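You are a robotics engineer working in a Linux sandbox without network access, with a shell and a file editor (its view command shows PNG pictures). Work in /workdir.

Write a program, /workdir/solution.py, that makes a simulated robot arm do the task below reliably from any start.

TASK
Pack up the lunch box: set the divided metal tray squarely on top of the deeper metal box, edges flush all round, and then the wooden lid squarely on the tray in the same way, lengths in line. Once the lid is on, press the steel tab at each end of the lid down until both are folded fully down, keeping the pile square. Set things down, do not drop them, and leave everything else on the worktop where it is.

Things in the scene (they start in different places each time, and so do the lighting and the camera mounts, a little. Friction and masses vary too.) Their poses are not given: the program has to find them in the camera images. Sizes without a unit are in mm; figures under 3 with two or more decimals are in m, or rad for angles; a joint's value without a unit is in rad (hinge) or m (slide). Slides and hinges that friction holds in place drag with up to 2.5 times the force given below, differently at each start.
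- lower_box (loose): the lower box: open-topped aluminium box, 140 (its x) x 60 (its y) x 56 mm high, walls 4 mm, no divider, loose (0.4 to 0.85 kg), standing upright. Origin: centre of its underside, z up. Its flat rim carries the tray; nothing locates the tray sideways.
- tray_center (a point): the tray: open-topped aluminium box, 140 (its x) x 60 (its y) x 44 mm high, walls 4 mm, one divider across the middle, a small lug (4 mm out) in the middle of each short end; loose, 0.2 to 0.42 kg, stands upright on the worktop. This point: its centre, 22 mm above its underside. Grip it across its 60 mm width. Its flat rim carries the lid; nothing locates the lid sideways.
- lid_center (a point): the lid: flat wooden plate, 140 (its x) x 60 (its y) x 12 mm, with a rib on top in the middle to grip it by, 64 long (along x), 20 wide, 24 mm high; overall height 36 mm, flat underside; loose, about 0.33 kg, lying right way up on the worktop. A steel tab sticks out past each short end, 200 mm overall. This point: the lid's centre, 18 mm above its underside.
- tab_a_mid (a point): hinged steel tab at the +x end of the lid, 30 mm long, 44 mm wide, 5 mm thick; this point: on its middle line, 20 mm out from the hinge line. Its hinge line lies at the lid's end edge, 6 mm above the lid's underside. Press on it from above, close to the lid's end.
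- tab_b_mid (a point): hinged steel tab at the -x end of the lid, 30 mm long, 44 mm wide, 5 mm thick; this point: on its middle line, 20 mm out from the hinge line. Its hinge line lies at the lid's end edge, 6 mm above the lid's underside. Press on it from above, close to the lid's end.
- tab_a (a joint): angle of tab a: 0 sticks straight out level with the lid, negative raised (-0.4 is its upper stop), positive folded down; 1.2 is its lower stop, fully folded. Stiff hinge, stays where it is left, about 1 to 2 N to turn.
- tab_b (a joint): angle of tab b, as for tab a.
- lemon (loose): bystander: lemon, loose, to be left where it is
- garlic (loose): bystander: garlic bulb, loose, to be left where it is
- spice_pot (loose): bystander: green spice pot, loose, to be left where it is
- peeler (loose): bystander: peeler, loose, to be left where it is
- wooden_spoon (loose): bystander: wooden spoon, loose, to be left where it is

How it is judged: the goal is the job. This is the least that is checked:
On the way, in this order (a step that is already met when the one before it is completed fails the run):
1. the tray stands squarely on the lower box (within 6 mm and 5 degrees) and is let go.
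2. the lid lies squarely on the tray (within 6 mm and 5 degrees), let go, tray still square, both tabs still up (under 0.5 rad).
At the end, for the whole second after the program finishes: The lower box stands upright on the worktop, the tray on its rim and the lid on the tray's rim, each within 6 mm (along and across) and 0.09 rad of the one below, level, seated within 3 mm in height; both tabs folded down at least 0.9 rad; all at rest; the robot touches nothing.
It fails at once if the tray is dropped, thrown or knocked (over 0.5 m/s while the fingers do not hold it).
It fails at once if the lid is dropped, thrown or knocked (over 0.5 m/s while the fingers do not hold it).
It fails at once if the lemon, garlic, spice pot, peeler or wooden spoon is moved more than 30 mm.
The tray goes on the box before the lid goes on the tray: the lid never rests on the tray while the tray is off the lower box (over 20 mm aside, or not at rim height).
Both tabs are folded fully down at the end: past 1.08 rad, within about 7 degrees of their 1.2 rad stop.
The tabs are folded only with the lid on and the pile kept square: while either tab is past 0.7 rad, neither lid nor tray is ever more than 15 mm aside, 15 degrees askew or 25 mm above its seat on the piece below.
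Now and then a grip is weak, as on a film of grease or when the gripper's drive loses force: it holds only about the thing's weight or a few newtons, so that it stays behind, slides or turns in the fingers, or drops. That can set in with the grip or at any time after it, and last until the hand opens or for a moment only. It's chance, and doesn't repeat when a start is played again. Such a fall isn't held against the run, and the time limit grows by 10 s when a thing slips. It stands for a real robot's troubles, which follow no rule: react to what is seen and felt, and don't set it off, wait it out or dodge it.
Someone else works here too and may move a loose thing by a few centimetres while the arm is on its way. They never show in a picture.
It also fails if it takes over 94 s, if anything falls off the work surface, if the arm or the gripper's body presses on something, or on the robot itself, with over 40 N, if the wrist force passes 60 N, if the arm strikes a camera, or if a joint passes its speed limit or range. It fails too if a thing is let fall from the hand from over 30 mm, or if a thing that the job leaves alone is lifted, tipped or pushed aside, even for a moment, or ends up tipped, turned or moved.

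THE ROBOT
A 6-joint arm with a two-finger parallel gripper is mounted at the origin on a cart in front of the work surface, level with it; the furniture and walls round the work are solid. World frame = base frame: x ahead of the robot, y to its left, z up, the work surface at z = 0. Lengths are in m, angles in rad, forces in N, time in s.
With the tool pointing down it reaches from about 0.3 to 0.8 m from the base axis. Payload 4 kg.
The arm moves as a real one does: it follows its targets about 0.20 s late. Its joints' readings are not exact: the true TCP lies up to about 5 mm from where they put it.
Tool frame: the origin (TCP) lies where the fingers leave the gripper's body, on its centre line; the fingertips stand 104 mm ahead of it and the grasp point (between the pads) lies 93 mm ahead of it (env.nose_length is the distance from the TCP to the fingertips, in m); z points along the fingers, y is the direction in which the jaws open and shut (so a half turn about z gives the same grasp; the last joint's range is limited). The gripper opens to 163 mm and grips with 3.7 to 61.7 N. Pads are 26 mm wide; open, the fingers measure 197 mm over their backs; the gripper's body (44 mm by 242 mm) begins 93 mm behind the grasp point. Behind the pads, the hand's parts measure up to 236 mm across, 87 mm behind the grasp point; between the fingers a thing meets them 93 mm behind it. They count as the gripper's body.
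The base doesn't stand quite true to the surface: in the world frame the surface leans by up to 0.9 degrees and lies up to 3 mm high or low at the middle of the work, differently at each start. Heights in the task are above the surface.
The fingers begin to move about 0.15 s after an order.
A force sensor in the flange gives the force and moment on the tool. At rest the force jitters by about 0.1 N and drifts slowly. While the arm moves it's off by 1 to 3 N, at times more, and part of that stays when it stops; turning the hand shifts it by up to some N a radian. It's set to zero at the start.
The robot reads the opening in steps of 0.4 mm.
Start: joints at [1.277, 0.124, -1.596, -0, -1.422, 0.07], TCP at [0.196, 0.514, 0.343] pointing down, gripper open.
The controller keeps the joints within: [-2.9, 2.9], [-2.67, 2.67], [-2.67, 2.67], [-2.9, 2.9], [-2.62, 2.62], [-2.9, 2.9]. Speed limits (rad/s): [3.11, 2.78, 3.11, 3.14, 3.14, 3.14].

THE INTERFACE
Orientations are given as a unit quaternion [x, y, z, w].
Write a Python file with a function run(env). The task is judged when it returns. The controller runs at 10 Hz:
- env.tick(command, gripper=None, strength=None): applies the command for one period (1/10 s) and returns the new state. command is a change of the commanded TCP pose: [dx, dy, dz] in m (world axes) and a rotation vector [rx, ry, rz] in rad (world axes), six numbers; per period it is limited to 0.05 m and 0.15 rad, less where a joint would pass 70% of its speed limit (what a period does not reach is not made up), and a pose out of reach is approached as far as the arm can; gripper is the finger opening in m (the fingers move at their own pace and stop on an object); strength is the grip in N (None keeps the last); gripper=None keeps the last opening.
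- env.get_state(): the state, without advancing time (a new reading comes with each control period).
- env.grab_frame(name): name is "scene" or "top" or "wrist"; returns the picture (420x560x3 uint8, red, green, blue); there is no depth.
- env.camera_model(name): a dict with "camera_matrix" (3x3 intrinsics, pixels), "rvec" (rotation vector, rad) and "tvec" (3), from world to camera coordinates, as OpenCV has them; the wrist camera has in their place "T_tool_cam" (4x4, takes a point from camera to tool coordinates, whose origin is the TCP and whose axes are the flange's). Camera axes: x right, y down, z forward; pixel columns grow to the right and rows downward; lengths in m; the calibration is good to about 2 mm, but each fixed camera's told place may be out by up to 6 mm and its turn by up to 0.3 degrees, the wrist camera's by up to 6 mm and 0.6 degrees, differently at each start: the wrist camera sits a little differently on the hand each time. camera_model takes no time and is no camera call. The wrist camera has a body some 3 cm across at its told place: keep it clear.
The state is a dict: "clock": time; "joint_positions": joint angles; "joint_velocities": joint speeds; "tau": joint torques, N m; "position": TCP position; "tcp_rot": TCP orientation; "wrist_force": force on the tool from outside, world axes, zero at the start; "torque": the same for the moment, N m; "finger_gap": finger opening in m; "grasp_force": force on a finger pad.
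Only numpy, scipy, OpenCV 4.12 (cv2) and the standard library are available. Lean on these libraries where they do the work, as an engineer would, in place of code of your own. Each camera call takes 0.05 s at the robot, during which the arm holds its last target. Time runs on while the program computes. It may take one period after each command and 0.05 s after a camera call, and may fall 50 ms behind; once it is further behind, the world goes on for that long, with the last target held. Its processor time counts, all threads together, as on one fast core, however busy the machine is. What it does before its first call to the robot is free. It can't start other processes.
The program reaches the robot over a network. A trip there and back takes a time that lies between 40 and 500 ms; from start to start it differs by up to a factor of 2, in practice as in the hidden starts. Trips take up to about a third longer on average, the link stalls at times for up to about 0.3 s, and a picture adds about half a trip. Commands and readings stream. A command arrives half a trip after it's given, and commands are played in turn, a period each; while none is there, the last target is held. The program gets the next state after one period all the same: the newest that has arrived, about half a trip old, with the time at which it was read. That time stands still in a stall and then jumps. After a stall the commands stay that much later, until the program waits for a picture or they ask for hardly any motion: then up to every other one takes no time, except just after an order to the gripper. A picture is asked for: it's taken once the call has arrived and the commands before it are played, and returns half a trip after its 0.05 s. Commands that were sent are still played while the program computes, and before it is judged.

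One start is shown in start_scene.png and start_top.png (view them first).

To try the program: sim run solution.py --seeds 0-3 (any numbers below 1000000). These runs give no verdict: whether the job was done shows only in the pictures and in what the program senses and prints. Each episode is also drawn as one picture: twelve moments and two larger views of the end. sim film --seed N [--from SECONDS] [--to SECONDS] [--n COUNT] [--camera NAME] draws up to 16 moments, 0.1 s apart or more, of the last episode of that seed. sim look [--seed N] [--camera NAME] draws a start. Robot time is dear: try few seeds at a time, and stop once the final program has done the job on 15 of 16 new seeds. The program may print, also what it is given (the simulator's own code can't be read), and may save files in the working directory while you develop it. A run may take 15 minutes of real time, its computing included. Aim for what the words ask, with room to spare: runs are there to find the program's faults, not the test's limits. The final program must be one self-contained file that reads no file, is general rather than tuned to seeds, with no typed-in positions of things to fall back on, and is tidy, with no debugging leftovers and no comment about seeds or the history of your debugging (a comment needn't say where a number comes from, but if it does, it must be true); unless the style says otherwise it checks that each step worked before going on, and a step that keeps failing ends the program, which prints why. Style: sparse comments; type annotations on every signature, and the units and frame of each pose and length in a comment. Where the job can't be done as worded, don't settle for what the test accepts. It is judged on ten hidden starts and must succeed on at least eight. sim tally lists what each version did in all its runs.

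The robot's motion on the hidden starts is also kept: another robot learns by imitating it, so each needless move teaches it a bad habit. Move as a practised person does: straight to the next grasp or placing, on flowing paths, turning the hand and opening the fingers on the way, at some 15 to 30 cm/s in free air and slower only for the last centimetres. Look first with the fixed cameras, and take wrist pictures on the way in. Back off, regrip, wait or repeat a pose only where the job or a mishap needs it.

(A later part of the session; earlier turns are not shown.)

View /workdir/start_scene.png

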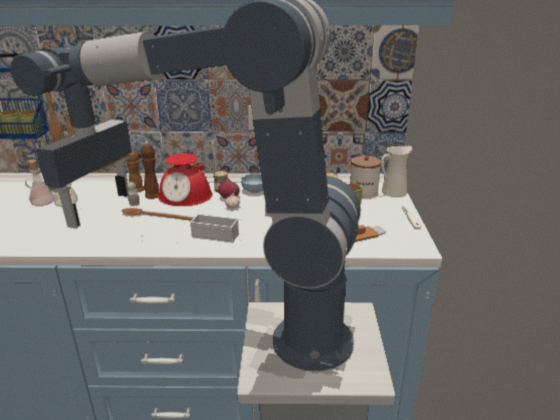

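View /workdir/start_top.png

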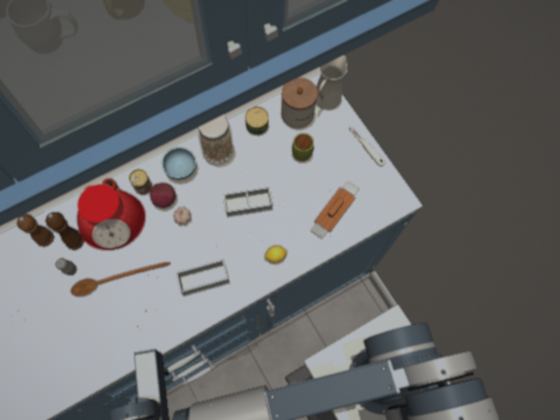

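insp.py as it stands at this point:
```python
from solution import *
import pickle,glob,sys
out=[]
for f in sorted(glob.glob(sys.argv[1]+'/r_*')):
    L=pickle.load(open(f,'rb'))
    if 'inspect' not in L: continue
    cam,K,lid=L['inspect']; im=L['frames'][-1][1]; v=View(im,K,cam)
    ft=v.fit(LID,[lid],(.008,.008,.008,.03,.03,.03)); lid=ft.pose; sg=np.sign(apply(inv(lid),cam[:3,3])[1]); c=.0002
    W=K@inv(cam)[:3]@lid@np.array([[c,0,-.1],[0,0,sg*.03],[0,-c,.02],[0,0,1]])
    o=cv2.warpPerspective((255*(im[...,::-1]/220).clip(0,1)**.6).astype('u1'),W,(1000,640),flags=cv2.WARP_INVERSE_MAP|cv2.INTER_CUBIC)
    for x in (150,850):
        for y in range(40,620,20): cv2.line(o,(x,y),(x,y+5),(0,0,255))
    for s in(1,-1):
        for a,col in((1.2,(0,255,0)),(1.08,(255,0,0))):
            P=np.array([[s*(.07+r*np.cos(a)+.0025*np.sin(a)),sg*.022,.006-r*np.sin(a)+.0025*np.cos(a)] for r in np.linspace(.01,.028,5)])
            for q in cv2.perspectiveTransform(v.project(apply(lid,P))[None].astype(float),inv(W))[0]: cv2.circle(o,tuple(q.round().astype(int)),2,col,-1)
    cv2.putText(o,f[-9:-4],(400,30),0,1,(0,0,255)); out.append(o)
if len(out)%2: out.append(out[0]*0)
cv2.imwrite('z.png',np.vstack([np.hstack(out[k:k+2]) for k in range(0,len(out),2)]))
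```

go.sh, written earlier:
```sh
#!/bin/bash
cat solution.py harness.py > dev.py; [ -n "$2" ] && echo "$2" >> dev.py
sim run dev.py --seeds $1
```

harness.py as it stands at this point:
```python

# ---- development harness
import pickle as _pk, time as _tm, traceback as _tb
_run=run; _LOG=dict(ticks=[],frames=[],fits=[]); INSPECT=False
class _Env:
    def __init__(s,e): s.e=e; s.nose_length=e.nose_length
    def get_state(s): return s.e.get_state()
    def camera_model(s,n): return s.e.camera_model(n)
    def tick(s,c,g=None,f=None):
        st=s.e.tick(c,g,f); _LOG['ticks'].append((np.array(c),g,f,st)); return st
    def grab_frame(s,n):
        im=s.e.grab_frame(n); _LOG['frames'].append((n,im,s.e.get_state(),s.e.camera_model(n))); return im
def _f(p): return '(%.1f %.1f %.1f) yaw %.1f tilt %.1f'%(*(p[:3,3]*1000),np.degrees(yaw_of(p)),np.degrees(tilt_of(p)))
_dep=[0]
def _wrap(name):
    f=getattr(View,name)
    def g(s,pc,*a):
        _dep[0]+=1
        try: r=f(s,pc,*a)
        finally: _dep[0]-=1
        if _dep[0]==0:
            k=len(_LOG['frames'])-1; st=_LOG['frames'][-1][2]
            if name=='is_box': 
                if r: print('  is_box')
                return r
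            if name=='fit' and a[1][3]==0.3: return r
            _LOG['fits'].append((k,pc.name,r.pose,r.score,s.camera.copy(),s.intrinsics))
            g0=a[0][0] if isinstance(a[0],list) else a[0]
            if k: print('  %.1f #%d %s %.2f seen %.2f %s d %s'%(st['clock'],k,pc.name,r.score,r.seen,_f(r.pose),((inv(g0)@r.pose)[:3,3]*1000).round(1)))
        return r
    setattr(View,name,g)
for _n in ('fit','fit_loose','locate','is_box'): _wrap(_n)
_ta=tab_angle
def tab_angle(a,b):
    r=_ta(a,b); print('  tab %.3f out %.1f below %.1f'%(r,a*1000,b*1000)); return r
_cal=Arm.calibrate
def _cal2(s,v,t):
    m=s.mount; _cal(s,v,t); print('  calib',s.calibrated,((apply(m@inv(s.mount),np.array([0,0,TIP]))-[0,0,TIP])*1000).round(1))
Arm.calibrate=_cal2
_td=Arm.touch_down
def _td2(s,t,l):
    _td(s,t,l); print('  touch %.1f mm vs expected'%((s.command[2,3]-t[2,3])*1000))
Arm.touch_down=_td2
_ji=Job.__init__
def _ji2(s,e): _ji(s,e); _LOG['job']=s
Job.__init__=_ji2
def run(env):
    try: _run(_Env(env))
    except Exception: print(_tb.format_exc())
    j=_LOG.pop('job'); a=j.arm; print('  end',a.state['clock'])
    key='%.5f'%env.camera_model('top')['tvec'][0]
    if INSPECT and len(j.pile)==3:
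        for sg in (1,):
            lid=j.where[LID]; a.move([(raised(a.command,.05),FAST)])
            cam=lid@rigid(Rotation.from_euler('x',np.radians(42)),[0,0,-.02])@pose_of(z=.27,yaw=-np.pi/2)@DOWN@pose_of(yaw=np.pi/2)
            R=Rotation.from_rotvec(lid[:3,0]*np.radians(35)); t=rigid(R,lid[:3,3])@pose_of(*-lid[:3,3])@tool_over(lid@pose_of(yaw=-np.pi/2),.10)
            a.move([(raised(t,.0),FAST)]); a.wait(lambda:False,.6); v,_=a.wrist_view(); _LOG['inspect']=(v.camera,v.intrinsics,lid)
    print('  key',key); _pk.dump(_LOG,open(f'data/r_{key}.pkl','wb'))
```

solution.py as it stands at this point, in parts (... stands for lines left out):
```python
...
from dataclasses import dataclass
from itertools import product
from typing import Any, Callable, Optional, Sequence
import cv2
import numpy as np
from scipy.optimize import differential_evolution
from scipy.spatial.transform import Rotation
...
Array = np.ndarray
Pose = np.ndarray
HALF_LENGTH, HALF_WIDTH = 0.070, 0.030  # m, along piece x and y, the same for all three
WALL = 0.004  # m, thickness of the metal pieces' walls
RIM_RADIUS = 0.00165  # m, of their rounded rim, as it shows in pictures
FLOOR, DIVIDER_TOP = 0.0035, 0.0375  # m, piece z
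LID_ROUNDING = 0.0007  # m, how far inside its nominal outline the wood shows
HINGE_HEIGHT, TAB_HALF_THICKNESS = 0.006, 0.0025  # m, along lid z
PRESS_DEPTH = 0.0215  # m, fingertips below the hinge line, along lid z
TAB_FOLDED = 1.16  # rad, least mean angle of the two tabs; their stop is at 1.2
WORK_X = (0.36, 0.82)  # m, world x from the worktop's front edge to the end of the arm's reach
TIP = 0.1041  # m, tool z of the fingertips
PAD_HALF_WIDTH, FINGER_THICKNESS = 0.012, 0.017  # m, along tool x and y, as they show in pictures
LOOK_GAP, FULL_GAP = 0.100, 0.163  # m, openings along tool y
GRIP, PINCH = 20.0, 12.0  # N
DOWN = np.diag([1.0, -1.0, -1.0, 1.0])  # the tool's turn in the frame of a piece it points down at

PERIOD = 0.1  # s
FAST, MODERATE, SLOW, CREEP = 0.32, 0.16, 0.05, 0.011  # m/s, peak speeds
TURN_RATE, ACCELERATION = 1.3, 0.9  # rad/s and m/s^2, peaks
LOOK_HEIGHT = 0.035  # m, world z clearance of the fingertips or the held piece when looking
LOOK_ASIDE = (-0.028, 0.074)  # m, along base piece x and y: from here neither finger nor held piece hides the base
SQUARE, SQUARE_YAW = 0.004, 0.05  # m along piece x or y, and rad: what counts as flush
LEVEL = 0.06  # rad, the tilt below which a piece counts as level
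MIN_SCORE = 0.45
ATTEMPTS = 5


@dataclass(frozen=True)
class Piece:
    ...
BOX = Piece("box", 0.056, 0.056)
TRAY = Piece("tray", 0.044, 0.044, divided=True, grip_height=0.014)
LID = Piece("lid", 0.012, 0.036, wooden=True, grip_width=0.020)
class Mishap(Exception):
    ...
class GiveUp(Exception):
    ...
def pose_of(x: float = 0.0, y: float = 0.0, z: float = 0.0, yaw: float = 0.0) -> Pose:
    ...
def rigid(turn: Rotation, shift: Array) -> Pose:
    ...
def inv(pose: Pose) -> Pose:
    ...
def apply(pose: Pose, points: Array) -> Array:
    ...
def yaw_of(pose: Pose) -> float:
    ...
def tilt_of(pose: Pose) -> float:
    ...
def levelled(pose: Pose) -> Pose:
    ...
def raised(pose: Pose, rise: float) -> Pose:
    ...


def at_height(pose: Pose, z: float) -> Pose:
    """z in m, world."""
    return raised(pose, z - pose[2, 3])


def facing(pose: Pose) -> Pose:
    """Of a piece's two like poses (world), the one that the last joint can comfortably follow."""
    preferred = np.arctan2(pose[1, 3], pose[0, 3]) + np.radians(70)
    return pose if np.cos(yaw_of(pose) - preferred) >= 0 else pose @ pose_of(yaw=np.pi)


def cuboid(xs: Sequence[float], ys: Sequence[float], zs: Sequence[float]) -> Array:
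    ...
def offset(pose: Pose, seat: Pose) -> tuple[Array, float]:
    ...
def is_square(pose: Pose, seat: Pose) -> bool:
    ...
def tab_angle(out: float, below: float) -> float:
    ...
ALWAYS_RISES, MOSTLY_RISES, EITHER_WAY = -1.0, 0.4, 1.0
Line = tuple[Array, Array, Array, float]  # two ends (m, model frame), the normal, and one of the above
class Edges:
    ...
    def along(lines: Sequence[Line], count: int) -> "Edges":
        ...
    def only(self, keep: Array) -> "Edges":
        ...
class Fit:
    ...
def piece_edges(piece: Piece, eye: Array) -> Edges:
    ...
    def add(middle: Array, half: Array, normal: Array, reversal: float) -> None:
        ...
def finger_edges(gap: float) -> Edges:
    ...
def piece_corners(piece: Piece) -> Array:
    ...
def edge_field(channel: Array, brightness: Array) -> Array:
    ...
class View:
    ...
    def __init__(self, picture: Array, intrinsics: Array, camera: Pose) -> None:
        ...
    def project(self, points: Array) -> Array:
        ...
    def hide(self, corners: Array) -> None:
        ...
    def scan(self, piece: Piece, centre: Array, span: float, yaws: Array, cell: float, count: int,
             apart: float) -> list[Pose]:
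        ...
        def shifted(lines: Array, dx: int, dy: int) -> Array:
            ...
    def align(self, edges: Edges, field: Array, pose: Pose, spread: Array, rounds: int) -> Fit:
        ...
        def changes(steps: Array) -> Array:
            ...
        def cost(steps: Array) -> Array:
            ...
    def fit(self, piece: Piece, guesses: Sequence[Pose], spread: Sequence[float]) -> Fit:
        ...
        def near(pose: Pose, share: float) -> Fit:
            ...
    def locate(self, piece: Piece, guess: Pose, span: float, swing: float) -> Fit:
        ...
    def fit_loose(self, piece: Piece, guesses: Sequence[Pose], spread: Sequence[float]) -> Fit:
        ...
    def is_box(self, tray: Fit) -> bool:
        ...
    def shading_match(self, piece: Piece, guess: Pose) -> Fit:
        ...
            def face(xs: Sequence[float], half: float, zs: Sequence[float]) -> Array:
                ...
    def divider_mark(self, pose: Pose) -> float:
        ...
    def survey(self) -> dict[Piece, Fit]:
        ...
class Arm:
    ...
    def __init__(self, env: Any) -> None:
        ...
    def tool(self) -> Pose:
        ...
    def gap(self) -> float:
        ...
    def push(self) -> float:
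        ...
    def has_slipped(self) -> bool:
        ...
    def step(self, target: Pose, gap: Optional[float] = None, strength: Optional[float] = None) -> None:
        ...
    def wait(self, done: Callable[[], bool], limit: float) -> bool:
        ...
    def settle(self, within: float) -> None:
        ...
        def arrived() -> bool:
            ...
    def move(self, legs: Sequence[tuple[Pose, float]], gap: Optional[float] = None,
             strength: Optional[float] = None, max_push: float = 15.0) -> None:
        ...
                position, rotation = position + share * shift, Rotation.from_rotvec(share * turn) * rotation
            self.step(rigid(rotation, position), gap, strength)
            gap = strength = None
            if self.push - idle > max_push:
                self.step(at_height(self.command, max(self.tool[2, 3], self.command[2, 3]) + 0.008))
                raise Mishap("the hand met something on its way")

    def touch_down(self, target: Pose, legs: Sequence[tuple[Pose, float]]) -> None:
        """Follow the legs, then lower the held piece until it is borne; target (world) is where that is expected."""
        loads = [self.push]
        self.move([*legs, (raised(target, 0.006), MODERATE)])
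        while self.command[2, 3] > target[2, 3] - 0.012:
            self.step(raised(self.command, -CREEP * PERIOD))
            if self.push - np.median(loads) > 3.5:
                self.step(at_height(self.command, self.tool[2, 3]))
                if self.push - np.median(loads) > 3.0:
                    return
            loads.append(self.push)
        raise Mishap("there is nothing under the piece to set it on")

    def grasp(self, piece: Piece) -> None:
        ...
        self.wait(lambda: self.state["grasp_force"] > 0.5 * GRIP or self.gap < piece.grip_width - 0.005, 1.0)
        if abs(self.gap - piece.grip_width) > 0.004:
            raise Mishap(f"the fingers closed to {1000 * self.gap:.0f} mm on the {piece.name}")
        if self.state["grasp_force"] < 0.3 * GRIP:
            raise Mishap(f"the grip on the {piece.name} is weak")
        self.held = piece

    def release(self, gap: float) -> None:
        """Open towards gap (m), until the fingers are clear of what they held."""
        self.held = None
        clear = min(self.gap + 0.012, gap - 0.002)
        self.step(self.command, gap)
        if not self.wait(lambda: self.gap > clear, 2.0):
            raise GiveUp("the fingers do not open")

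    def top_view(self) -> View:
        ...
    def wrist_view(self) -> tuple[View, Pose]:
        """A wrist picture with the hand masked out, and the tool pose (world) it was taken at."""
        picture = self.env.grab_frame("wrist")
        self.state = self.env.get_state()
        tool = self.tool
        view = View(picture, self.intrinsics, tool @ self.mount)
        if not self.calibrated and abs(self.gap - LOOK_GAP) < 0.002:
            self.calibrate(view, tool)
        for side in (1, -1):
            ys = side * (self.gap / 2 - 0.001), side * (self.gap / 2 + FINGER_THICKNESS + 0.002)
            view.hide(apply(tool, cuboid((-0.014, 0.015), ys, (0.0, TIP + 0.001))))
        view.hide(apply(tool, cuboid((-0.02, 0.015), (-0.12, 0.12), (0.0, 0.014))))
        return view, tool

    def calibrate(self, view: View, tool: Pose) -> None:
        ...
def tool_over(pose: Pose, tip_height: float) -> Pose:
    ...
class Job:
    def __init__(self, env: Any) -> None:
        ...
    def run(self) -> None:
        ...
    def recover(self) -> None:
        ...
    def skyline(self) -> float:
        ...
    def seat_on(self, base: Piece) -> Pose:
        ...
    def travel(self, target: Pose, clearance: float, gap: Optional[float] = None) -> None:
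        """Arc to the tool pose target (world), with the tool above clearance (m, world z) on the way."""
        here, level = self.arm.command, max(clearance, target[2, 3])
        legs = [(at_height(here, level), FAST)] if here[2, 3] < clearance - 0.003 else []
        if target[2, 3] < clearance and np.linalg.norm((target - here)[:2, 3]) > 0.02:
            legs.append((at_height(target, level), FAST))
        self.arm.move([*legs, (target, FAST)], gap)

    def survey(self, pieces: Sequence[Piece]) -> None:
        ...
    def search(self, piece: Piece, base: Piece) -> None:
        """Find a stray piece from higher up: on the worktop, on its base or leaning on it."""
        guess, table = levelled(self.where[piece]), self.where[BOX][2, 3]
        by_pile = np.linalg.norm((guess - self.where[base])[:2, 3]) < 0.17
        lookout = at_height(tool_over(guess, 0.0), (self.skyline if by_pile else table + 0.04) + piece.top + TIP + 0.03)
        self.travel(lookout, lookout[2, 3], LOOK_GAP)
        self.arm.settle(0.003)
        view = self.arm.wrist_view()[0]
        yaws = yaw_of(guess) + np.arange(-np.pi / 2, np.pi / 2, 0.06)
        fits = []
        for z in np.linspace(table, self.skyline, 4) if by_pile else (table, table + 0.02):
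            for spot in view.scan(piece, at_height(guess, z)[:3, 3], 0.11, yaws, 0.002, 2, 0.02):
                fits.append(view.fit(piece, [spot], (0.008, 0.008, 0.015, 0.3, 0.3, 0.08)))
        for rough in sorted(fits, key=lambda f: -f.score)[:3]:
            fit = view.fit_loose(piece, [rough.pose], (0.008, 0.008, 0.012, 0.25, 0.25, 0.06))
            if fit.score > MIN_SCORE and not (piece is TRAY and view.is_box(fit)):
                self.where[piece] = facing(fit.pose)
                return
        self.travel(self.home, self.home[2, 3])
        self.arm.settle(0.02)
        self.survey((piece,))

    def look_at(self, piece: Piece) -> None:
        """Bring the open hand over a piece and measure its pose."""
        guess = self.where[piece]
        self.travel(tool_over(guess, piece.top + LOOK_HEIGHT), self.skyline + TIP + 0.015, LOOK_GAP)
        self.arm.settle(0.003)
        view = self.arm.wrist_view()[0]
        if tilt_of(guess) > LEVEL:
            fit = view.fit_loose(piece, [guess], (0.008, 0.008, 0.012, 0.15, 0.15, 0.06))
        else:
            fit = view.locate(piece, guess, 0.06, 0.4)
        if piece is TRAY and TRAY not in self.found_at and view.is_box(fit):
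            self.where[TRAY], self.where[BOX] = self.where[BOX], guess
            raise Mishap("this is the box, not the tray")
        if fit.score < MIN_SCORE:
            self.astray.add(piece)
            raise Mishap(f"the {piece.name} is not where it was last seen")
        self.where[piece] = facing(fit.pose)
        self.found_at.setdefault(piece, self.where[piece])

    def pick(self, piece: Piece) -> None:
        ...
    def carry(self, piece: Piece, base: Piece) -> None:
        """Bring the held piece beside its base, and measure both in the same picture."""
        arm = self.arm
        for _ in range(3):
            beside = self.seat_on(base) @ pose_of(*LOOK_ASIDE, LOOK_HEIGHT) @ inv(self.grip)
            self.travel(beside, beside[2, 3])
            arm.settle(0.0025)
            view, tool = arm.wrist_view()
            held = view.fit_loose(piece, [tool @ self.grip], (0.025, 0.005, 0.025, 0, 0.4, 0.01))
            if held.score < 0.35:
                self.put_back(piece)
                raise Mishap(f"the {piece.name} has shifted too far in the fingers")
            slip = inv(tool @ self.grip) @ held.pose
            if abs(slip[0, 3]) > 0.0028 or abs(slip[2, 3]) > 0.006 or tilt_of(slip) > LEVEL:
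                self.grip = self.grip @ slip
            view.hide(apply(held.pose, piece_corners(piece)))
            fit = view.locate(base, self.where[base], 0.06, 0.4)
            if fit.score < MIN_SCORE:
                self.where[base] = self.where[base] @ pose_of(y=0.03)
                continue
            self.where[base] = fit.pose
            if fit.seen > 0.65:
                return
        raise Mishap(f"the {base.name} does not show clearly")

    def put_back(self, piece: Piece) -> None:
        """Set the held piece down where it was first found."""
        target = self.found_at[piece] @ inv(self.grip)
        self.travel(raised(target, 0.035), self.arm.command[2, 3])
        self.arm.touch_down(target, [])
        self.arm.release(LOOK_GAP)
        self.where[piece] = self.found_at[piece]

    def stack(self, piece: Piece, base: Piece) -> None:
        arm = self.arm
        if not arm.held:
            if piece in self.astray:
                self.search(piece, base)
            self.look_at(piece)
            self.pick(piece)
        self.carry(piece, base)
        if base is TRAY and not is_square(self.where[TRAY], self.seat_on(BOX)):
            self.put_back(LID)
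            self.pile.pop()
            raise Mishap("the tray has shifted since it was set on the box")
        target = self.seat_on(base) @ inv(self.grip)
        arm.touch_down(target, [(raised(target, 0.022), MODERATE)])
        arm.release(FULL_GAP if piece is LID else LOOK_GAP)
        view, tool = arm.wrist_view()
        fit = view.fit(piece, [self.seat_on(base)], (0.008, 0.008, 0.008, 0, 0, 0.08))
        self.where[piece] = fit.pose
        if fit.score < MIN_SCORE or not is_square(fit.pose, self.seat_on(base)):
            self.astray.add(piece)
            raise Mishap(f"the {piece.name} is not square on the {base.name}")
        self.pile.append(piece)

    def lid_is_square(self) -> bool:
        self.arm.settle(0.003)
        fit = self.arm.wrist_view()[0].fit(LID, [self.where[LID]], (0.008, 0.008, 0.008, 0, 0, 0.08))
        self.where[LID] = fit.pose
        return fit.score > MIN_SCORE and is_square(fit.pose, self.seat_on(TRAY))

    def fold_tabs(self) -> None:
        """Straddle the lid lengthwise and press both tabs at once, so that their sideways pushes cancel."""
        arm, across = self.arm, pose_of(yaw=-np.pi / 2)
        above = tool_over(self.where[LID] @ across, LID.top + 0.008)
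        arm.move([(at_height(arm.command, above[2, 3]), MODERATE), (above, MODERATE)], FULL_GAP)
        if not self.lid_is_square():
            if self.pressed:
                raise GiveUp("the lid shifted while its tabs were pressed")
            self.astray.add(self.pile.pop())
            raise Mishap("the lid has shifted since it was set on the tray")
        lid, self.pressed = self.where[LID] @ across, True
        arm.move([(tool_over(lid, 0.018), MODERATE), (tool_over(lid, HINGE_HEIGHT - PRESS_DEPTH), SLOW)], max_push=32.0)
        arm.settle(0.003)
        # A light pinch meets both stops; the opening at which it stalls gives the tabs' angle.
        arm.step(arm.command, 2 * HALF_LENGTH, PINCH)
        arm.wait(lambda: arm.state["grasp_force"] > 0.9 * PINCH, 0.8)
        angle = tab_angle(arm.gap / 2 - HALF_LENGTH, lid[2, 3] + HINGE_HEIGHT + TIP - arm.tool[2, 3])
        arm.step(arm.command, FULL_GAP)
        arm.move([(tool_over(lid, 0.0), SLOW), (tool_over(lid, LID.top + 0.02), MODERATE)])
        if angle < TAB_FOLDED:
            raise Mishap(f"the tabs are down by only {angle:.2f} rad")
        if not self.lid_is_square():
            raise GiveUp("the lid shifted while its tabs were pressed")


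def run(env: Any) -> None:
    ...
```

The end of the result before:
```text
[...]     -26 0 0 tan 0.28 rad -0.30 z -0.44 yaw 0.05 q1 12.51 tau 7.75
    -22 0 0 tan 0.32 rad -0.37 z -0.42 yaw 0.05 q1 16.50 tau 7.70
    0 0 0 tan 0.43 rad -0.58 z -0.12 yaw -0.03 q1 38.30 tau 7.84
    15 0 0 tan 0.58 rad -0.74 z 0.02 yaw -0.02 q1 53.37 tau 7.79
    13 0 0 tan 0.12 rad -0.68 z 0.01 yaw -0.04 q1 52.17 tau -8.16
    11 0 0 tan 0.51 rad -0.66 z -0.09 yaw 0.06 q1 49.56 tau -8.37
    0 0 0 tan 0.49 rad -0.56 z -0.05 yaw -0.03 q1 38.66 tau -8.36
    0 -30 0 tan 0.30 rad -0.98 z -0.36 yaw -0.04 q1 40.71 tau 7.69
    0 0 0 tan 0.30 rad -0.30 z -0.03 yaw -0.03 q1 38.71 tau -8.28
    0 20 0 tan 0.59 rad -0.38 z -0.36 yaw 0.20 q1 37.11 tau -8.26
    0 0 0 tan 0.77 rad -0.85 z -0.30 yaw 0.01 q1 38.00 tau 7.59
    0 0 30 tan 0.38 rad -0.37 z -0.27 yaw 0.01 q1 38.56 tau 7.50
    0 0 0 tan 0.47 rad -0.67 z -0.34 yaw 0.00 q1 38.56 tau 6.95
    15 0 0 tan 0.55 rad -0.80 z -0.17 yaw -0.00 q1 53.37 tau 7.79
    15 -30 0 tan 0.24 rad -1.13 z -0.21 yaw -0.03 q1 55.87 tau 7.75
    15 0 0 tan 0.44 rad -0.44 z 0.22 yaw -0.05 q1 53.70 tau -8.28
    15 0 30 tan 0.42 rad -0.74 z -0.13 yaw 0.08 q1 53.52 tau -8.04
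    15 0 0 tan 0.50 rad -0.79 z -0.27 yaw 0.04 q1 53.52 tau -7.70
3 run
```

```bash
cd /workdir; cat solution.py > exp.py; cat >> exp.py <<'E'
def _f(p): return '(%.1f %.1f %.1f) yaw %.1f'%(*(p[:3,3]*1000),np.degrees(yaw_of(p)))
def run(env):
    j=Job(env); j.survey((BOX,TRAY,LID)); a=j.arm; j.look_at(TRAY); print('tray',_f(j.where[TRAY]))
    a.wait(lambda:False,.6); v,T=a.wrist_view(); L=v.locate(TRAY,j.where[TRAY],.02,.1).pose; print('settled',_f(L)); P=a.command
    for sg in (1,-1,1,-1):
        H=[]
        for k in range(4): a.step(pose_of(y=sg*.006)@a.command); H.append((a.state['clock'],a.state['position'][1]))
        t0=a.state['clock']; v,T=a.wrist_view(); t1=a.state['clock']; H.append((t1,a.state['position'][1]))
        e=(v.locate(TRAY,L,.03,.1).pose-L)[1,3]; H=np.array(H)
        print('err %.1f'%(e*1000),'picture at t1%+.3f, t0%+.3f'%((tp:=np.interp(sg*(T[1,3]-e),sg*H[:,1],H[:,0]))-t1,tp-t0))
        a.wait(lambda:False,.5)
    j.pick(TRAY); j.carry(TRAY,BOX); print('box',_f(j.where[BOX]))
    a.wait(lambda:False,.6); j.carry(TRAY,BOX); print('settled',_f(j.where[BOX]))
    j.put_back(TRAY); j.look_at(BOX); a.wait(lambda:False,.6); j.look_at(BOX); print('box above',_f(j.where[BOX]))
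E
sim run exp.py --seeds 6,9 | grep -v drawn
```

```text
seed 6: ran (24.67 s, 1.38 s of it while the program computed)
  peaks (forces smoothed over 0.04 s; joint_speed as a share of its limit): {'wrist_N': 41.34, 'joint_speed': 0.22}
  printed:
    tray (505.5 288.6 7.5) yaw 80.3
    settled (505.2 288.6 7.6) yaw 80.3
    err 4.2 picture at t1-0.066, t0+0.051
    err -5.6 picture at t1-0.082, t0+0.035
    err 4.5 picture at t1-0.066, t0+0.050
    err -5.6 picture at t1-0.082, t0+0.035
    box (510.6 -207.8 3.8) yaw 82.6
    settled (510.0 -207.4 3.1) yaw 82.6
    box above (509.9 -206.1 4.5) yaw 82.5
seed 9: ran (23.72 s, 1.27 s of it while the program computed)
  peaks (forces smoothed over 0.04 s; joint_speed as a share of its limit): {'wrist_N': 28.95, 'joint_speed': 0.3}; upsets: ['tray was moved 22 mm at 2.6 s']
  printed:
    tray (612.4 71.5 1.2) yaw 110.6
    settled (612.0 72.3 2.2) yaw 110.7
    err 5.8 picture at t1-0.087, t0+0.080
    err -7.1 picture at t1-0.104, t0+0.063
    err 6.0 picture at t1-0.087, t0+0.079
    err -7.2 picture at t1-0.104, t0+0.062
    box (471.8 -187.4 2.7) yaw 103.3
    settled (471.3 -187.0 5.0) yaw 103.2
    box above (470.9 -186.3 2.9) yaw 103.3
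2 run
```

```bash
cd /workdir; cat > t5.py <<'E'
from solution import *
import pickle,glob
T=lambda s:rigid(Rotation.from_quat(s['tcp_rot']),s['position'])
np.set_printoptions(precision=1,suppress=True,linewidth=200)
for f in sorted(glob.glob('data/r_*')+glob.glob('old2/r_*')):
    L=pickle.load(open(f,'rb')); ticks=[t[3] for t in L['ticks']]
    F=[]
    for i,n,pose,sc,cam,K in L['fits']:
        if not i: continue
        s=L['frames'][i][2]; b=[t for t in ticks if t['clock']<s['clock']][-1]
        d=T(b)@inv(T(s)); mid=rigid(Rotation.from_rotvec(Rotation.from_matrix(d[:3,:3]).as_rotvec()*.55)*Rotation.from_quat(s['tcp_rot']),.55*b['position']+.45*s['position'])
        F.append((n,mid@inv(T(s))@pose,mid,s,inv(T(s))@pose))
    tr=[x for x in F if x[0]=='tray']; li=[x for x in F if x[0]=='lid']
    g=next(t for t in ticks if t['grasp_force']>10); grip=inv(T(g))@tr[0][1]; grip=pose_of(grip[0,3],0,grip[2,3])@DOWN
    placed=tr[2][2]@grip
    e=lambda a,b:np.r_[(inv(b)@a)[:3,3]*1000,np.degrees(yaw_of(inv(b)@a))]
    print(f[-9:-4],'side-placed',e(tr[3][1],placed),'inhand-prior',e(tr[1][4],grip),'released-placed',e(tr[2][1],placed),'lid across-released',e(li[-2][1],li[-3][1]),'after-before',e(li[-1][1],li[-2][1]))
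E
python3 t5.py
```

```text
28465 side-placed [-1.8 -0.2 -1.   0. ] inhand-prior [-0.6 -0.  -2.2 -0.2] released-placed [-0.6 -0.3 -1.7 -0.1] lid across-released [-0.5  0.5 -1.   0.1] after-before [-0.2 -0.8  0.1 -0.3]
30097 side-placed [-2.  -1.2 -0.2 -0.2] inhand-prior [-0.9  0.  -0.7 -0.1] released-placed [-1.  -0.3 -0.2 -0.1] lid across-released [-0.8 -0.1 -1.1  0. ] after-before [ 0.4 -0.6  0.4 -0.6]
32629 side-placed [-1.8 -1.4 -1.8  0. ] inhand-prior [-0.9  0.2 -2.9  0.3] released-placed [-0.5 -0.4 -2.1  0.3] lid across-released [-0.9  0.  -0.6 -0. ] after-before [-0.3 -0.3  0.2 -0.3]
32779 side-placed [-0.9 -0.4  1.  -0.2] inhand-prior [ 1.3 -0.9  2.8 -0.1] released-placed [ 1.4 -1.1  2.8 -0.3] lid across-released [-0.7  0.5 -1.8  0.1] after-before [ 0.4 -0.6 -0.2 -0.3]
33084 side-placed [-2.8 -0.3 -3.1  0. ] inhand-prior [-1.2 -0.3 -2.4 -0.3] released-placed [-1.2 -0.6 -2.2 -0.2] lid across-released [-0.6  0.2 -0.3  0.1] after-before [ 0.8 -0.2 -0.  -0.1]
33769 side-placed [-1.2 -1.1 -0.  -0.1] inhand-prior [ 0.3  0.3 -1.2  0. ] released-placed [ 1.5 -1.1  1.8  0.1] lid across-released [-0.7  0.2  0.1  0.3] after-before [ 0.3 -0.1 -0.  -0.2]
29944 side-placed [-0.  -0.8  0.5  0.4] inhand-prior [ 1.1 -0.1  0.4 -0. ] released-placed [ 1.1 -0.1  0.5 -0. ] lid across-released [-1.   0.4 -0.8 -0.1] after-before [-1.5  0.5  0.   0.4]
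30708 side-placed [-1.2 -0.9 -0.5 -0.1] inhand-prior [-0.2 -0.6 -0.5  0.1] released-placed [-0.2 -1.1 -0.   0. ] lid across-released [-0.6  0.3 -1.7 -0.1] after-before [ 1.2 -0.6 -0.2 -0. ]
31296 side-placed [-1.3 -0.9 -0.6  0.3] inhand-prior [-0.3  0.1 -1.2  0.1] released-placed [-0.4 -0.1 -1.1  0.2] lid across-released [-1.3  0.2 -1.2 -0. ] after-before [ 0.6 -0.2 -0.  -0.2]
32579 side-placed [-0.3 -1.1  0.9 -0.2] inhand-prior [-0.   0.1 -0.4  0.1] released-placed [ 0.3 -0.   0.1  0.1] lid across-released [-0.6 -0.1 -1.   0.1] after-before [-2.1 -0.  -0.5  0.2]
32862 side-placed [-0.9 -0.8 -0.1  0.2] inhand-prior [ 0.1  0.1 -1.8 -0.2] released-placed [ 0.3 -0.4 -2.  -0.2] lid across-released [-1.1  0.2 -0.8  0.1] after-before [-0.  -0.2  0.2  0.3]
```

```bash
cd /workdir; python3 - <<'E'
s=open('solution.py').read()
def rep(a,b,n=1):
    global s
    assert s.count(a)>=1,a
    s=s.replace(a,b)
rep('''        picture = self.env.grab_frame("wrist")
        self.state = self.env.get_state()
        tool = self.tool
''','''        before = self.tool
        picture = self.env.grab_frame("wrist")
        self.state = self.env.get_state()
        tool = midway(before, self.tool)
''')
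rep('''def facing(''','''def midway(a: Pose, b: Pose) -> Pose:
    return rigid(Rotation.from_matrix([a[:3, :3], b[:3, :3]]).mean(), (a[:3, 3] + b[:3, 3]) / 2)


def facing(''')
rep("SQUARE, SQUARE_YAW = 0.004,","ASIDE_BIAS = (0.0013, 0.0008)  # m, along base piece x and y: how far short the base is measured from there\nSQUARE, SQUARE_YAW = 0.004,")
rep("            self.where[base] = fit.pose\n","            self.where[base] = fit.pose @ pose_of(*ASIDE_BIAS)\n")
rep("FAST, MODERATE, SLOW, CREEP = 0.32, 0.16, 0.05, 0.011","FAST, MODERATE, SLOW, CREEP = 0.32, 0.16, 0.05, 0.012")
a=s.index("    def touch_down");b=s.index("    def release(")
s=s[:a]+'''    def touch_down(self, target: Pose, legs: Sequence[tuple[Pose, float]]) -> bool:
        """Follow the legs, then lower the held piece; whether it was felt to land near the tool pose target (world)."""
        loads = [self.push]
        self.move([*legs, (raised(target, 0.005), MODERATE)])
        while self.tool[2, 3] > target[2, 3] - 0.011 and len(loads) < 40:
            # The command leads the arm by little, which bounds the contact force whatever the link's delay.
            z = np.clip(self.tool[2, 3] - 0.0025, self.command[2, 3] - CREEP * PERIOD, self.command[2, 3])
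            self.step(at_height(self.command, z))
            if self.push - np.median(loads) > 3.5:
                self.step(at_height(self.command, self.tool[2, 3]))
                if self.push - np.median(loads) > 3.0:
                    return True
            loads.append(self.push)
        return False

    def grasp(self, piece: Piece) -> None:
        for _ in range(2):
            self.step(self.command, 0.0, GRIP)
            firm = self.wait(lambda: self.state["grasp_force"] > 0.6 * GRIP, 1.2)
            if abs(self.gap - piece.grip_width) > 0.004:
                raise Mishap(f"the fingers closed to {1000 * self.gap:.0f} mm on the {piece.name}")
            if firm:
                self.held = piece
                return
            self.release(piece.grip_width + 0.02)
        raise Mishap(f"the grip on the {piece.name} stays weak")

'''+s[b:]
rep('''        legs = [(at_height(here, level), FAST)] if here[2, 3] < clearance - 0.003 else []
        if target[2, 3] < clearance and np.linalg.norm((target - here)[:2, 3]) > 0.02:
            legs.append((at_height(target, level), FAST))
        self.arm.move([*legs, (target, FAST)], gap)
''','''        corners = [pose for pose in (here, target) if pose[2, 3] < clearance - 0.003]
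        if np.linalg.norm((target - here)[:2, 3]) < 0.02:
            corners = []
        self.arm.move([*((at_height(pose, level), FAST) for pose in corners), (target, FAST)], gap)
''')
rep('''        self.arm.touch_down(target, [])
''','''        if not self.arm.touch_down(target, []):
            raise Mishap(f"the {piece.name} did not land on the worktop")
''')
a=s.index("        target = self.seat_on(base) @ inv(self.grip)");b=s.index("    def fold_tabs")
s=s[:a]+'''        self.place(piece, base)

    def place(self, piece: Piece, base: Piece) -> None:
        arm, target = self.arm, self.seat_on(base) @ inv(self.grip)
        if not arm.touch_down(target, [(raised(target, 0.022), MODERATE)]) and not self.is_seated(piece, base):
            raise Mishap(f"the {piece.name} did not land on the {base.name}")
        arm.release(FULL_GAP if piece is LID else LOOK_GAP)
        if not self.is_seated(piece, base):
            self.astray.add(piece)
            raise Mishap(f"the {piece.name} is not square on the {base.name}")
        self.pile.append(piece)

    def is_seated(self, piece: Piece, base: Piece) -> bool:
        """Measure a piece that should lie on its base, and tell whether it does so squarely."""
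        fit = self.arm.wrist_view()[0].fit(piece, [self.seat_on(base)], (0.008, 0.008, 0.012, 0, 0, 0.08))
        self.where[piece] = fit.pose
        return fit.score > MIN_SCORE and is_square(fit.pose, self.seat_on(base))

'''+s[b:]
rep('''        if not self.lid_is_square():
            if self.pressed''','''        arm.settle(0.003)
        if not self.is_seated(LID, TRAY):
            if self.pressed''')
rep('''        arm.step(arm.command, FULL_GAP)
        arm.move([(tool_over(lid, 0.0), SLOW), (tool_over(lid, LID.top + 0.02), MODERATE)])
''','''        arm.step(arm.command, FULL_GAP)
        arm.wait(lambda: arm.state["grasp_force"] < 0.5 * PINCH, 0.8)
        arm.move([(raised(arm.command, 0.012), SLOW / 2), (tool_over(lid, LID.top + 0.02), MODERATE)])
        arm.settle(0.005)
''')
rep("        if not self.lid_is_square():\n","        if not self.is_seated(LID, TRAY):\n")
open('solution.py','w').write(s)
s=open('harness.py').read()
rep("    _td(s,t,l); print('  touch %.1f mm vs expected'%((s.command[2,3]-t[2,3])*1000))","    r=_td(s,t,l); print('  touch %.1f mm vs expected'%((s.command[2,3]-t[2,3])*1000),r); return r")
rep("        st=s.e.tick(c,g,f);","""        j=_LOG.get('job')
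        if DROPS and j and j.arm.held and j.arm.held.name==DROPS[0][0]:
            s.n=getattr(s,'n',0)+1; k=s.n-DROPS[0][1]
            if k==0: g=j.arm.held.grip_width+.004; print('  inject drop',j.arm.state['clock'],j.arm.state['position'])
            if k==3: g=0.; DROPS.pop(0); s.n=0
        st=s.e.tick(c,g,f);""")
rep("INSPECT=False","INSPECT=False; DROPS=[]")
open('harness.py','w').write(s)
E
mkdir -p old3; mv data/r_* old3/; ./go.sh 6,9,2,11 INSPECT=True 2>&1 | grep -v drawn; python3 insp.py data
```

View /workdir/z.png

```text
seed 6: ran (29.72 s, 0.93 s of it while the program computed)
  peaks (forces smoothed over 0.04 s; joint_speed as a share of its limit): {'wrist_N': 11.29, 'joint_speed': 0.42}
  printed:
      calib True [-1.3  2.7 -6.3]
      2.6 #1 tray 0.71 seen 1.00 (505.2 288.6 7.6) yaw 80.2 tilt 0.0 d [-0.6 -0.6  7.6]
      7.3 #2 tray 0.71 seen 0.67 (436.9 -224.5 88.7) yaw 83.8 tilt 0.1 d [-0.6 -0.  -2.4]
      7.3 #2 box 0.73 seen 0.77 (510.4 -207.5 3.5) yaw 82.6 tilt 0.0 d [-2.9  3.3  3.5]
      touch 2.6 mm vs expected True
      10.1 #3 tray 0.71 seen 0.72 (510.6 -206.9 59.7) yaw 82.8 tilt 0.0 d [-0.7 -0.9  0.2]
      12.6 #4 lid 0.84 seen 1.00 (650.0 64.2 2.4) yaw 107.0 tilt 0.0 d [-0.9  3.3  2.4]
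      16.4 #5 lid 0.85 seen 0.45 (434.8 -224.5 140.5) yaw 82.6 tilt 0.0 d [-0.1 -0.2  1.1]
      16.4 #5 tray 0.73 seen 1.00 (510.6 -208.7 59.4) yaw 82.6 tilt 0.0 d [-1.8 -0.3 -0.3]
      touch -0.4 mm vs expected True
      20.2 #6 lid 0.85 seen 0.72 (510.4 -207.5 103.3) yaw 82.3 tilt 0.0 d [-0.1 -0.4 -0. ]
      22.6 #7 lid 0.83 seen 1.00 (509.9 -207.9 102.4) yaw 82.4 tilt 0.0 d [-0.6  0.1 -1. ]
      tab 1.227 out 10.2 below 20.9
      26.0 #8 lid 0.84 seen 1.00 (510.1 -207.8 102.3) yaw 82.2 tilt 0.0 d [-0.4 -0.1 -1.1]
    The lunch box is packed.
      end 26.0417
      key 0.28465
seed 9: ran (32.44 s, 0.66 s of it while the program computed)
  peaks (forces smoothed over 0.04 s; joint_speed as a share of its limit): {'wrist_N': 19.68, 'joint_speed': 0.39}; upsets: ['tray was moved 22 mm at 2.5 s']
  printed:
      calib True [-0.7  3.5 -3.2]
      3.7 #1 tray 0.75 seen 1.00 (611.9 72.4 2.2) yaw 110.8 tilt 0.0 d [-3.6 26.4  2.2]
      7.8 #2 tray 0.75 seen 0.60 (411.8 -228.4 90.3) yaw 104.7 tilt 0.0 d [-1.5  0.1 -1.9]
      7.8 #2 box 0.74 seen 0.69 (472.2 -187.1 2.8) yaw 103.3 tilt 0.0 d [-4.3  3.8  2.8]
      touch 2.0 mm vs expected True
      11.0 #3 tray 0.74 seen 0.68 (471.8 -187.4 58.8) yaw 103.2 tilt 0.0 d [-1.5 -0.4 -0. ]
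      14.2 #4 lid 0.82 seen 1.00 (525.1 284.9 -0.4) yaw 66.6 tilt 0.0 d [-4.6  2.1 -0.4]
      19.1 #5 lid 0.83 seen 0.45 (406.2 -230.5 139.3) yaw 103.1 tilt 0.0 d [-0.2 -0.2  0.6]
      19.1 #5 tray 0.68 seen 1.00 (472.2 -187.7 60.3) yaw 103.1 tilt 0.0 d [-0.4 -0.3  1.5]
      touch -1.7 mm vs expected True
      22.8 #6 lid 0.82 seen 0.69 (471.5 -186.7 102.6) yaw 103.1 tilt 0.0 d [-0.2 -0.3 -1.7]
      25.3 #7 lid 0.80 seen 1.00 (471.6 -187.8 101.6) yaw 103.1 tilt 0.0 d [-1.3 -0.2 -2.6]
      tab 1.228 out 10.2 below 21.0
      28.7 #8 lid 0.79 seen 1.00 (472.1 -187.6 101.4) yaw 103.0 tilt 0.0 d [-1.1 -0.7 -2.9]
    The lunch box is packed.
      end 28.7417
      key 0.30097
seed 2: ran (32.54 s, 1.08 s of it while the program computed)
  peaks (forces smoothed over 0.04 s; joint_speed as a share of its limit): {'wrist_N': 9.73, 'joint_speed': 0.39}; upsets: ['tray was moved 19 mm at 2.6 s']
  printed:
      calib True [-5.3  2.1 -0.9]
      3.6 #1 tray 0.78 seen 1.00 (639.3 60.9 1.1) yaw 66.3 tilt 0.0 d [ -8.1 -17.    1.1]
      7.6 #2 tray 0.77 seen 0.59 (413.2 285.5 91.1) yaw 68.9 tilt 0.0 d [-0.1  0.1 -0.6]
      7.6 #2 box 0.82 seen 0.76 (488.3 284.7 4.1) yaw 67.9 tilt 0.0 d [-2.1  2.7  4.1]
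      touch -1.2 mm vs expected True
      11.3 #3 tray 0.76 seen 0.68 (488.3 286.6 58.5) yaw 68.0 tilt 0.0 d [ 0.5 -0.1 -1.6]
      14.4 #4 lid 0.82 seen 1.00 (486.2 -173.3 -3.3) yaw 71.1 tilt 0.0 d [-6.   3.3 -3.3]
      18.9 #5 lid 0.87 seen 0.45 (409.8 287.0 139.8) yaw 68.3 tilt 0.0 d [ 0.3 -0.4  1.8]
      18.9 #5 tray 0.77 seen 1.00 (489.1 285.4 58.8) yaw 67.6 tilt 0.0 d [-0.9 -1.2  0.3]
      touch -1.3 mm vs expected True
      23.0 #6 lid 0.83 seen 0.72 (489.8 287.2 102.5) yaw 67.8 tilt 0.0 d [ 0.7 -0.7 -0.4]
      25.4 #7 lid 0.83 seen 1.00 (489.4 286.4 101.5) yaw 67.8 tilt 0.0 d [-0.2 -0.7 -1.4]
      tab 1.227 out 10.2 below 21.0
      28.9 #8 lid 0.83 seen 1.00 (488.6 284.7 101.4) yaw 68.2 tilt 0.0 d [-2.1 -0.6 -1.5]
    The lunch box is packed.
      end 28.8667
      key 0.32579
seed 11: ran (33.27 s, 0.88 s of it while the program computed)
  peaks (forces smoothed over 0.04 s; joint_speed as a share of its limit): {'wrist_N': 11.05, 'joint_speed': 0.4}
  printed:
      calib True [-5.8  3.1  0.7]
      4.3 #1 tray 0.78 seen 1.00 (526.8 -175.9 0.8) yaw 70.0 tilt 0.0 d [  8.9 -14.7   0.8]
      9.1 #2 tray 0.82 seen 0.60 (383.7 306.8 91.0) yaw 63.1 tilt 0.0 d [ 0.4 -0.1 -0.7]
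      9.1 #2 box 0.70 seen 0.97 (480.3 296.4 -1.5) yaw 65.1 tilt 0.0 d [  6.2 -16.9  -1.5]
      touch -0.3 mm vs expected True
      13.3 #3 tray 0.81 seen 0.68 (480.8 299.0 53.8) yaw 65.1 tilt 0.0 d [ 1.3 -0.1 -0.8]
      15.6 #4 lid 0.84 seen 1.00 (592.0 82.6 -1.0) yaw 89.8 tilt 0.0 d [ -3.2 -11.6  -1. ]
      19.5 #5 lid 0.86 seen 0.45 (403.2 305.1 134.4) yaw 65.2 tilt 0.0 d [ 0.3 -0.5 -0.3]
      19.5 #5 tray 0.71 seen 1.00 (481.3 297.9 54.7) yaw 65.2 tilt 0.0 d [-0.8 -0.9  1. ]
      touch -1.4 mm vs expected True
      23.8 #6 lid 0.85 seen 0.72 (482.3 300.4 96.4) yaw 65.3 tilt 0.0 d [ 1.3 -0.7 -2.3]
      26.2 #7 lid 0.80 seen 1.00 (481.6 299.4 95.5) yaw 65.2 tilt 0.0 d [ 0.2 -0.5 -3.3]
      tab 1.225 out 10.0 below 20.3
      29.6 #8 lid 0.82 seen 1.00 (481.3 298.2 95.6) yaw 65.4 tilt 0.0 d [-1.1 -0.7 -3.1]
    The lunch box is packed.
      end 29.6
      key 0.30325
4 run
```

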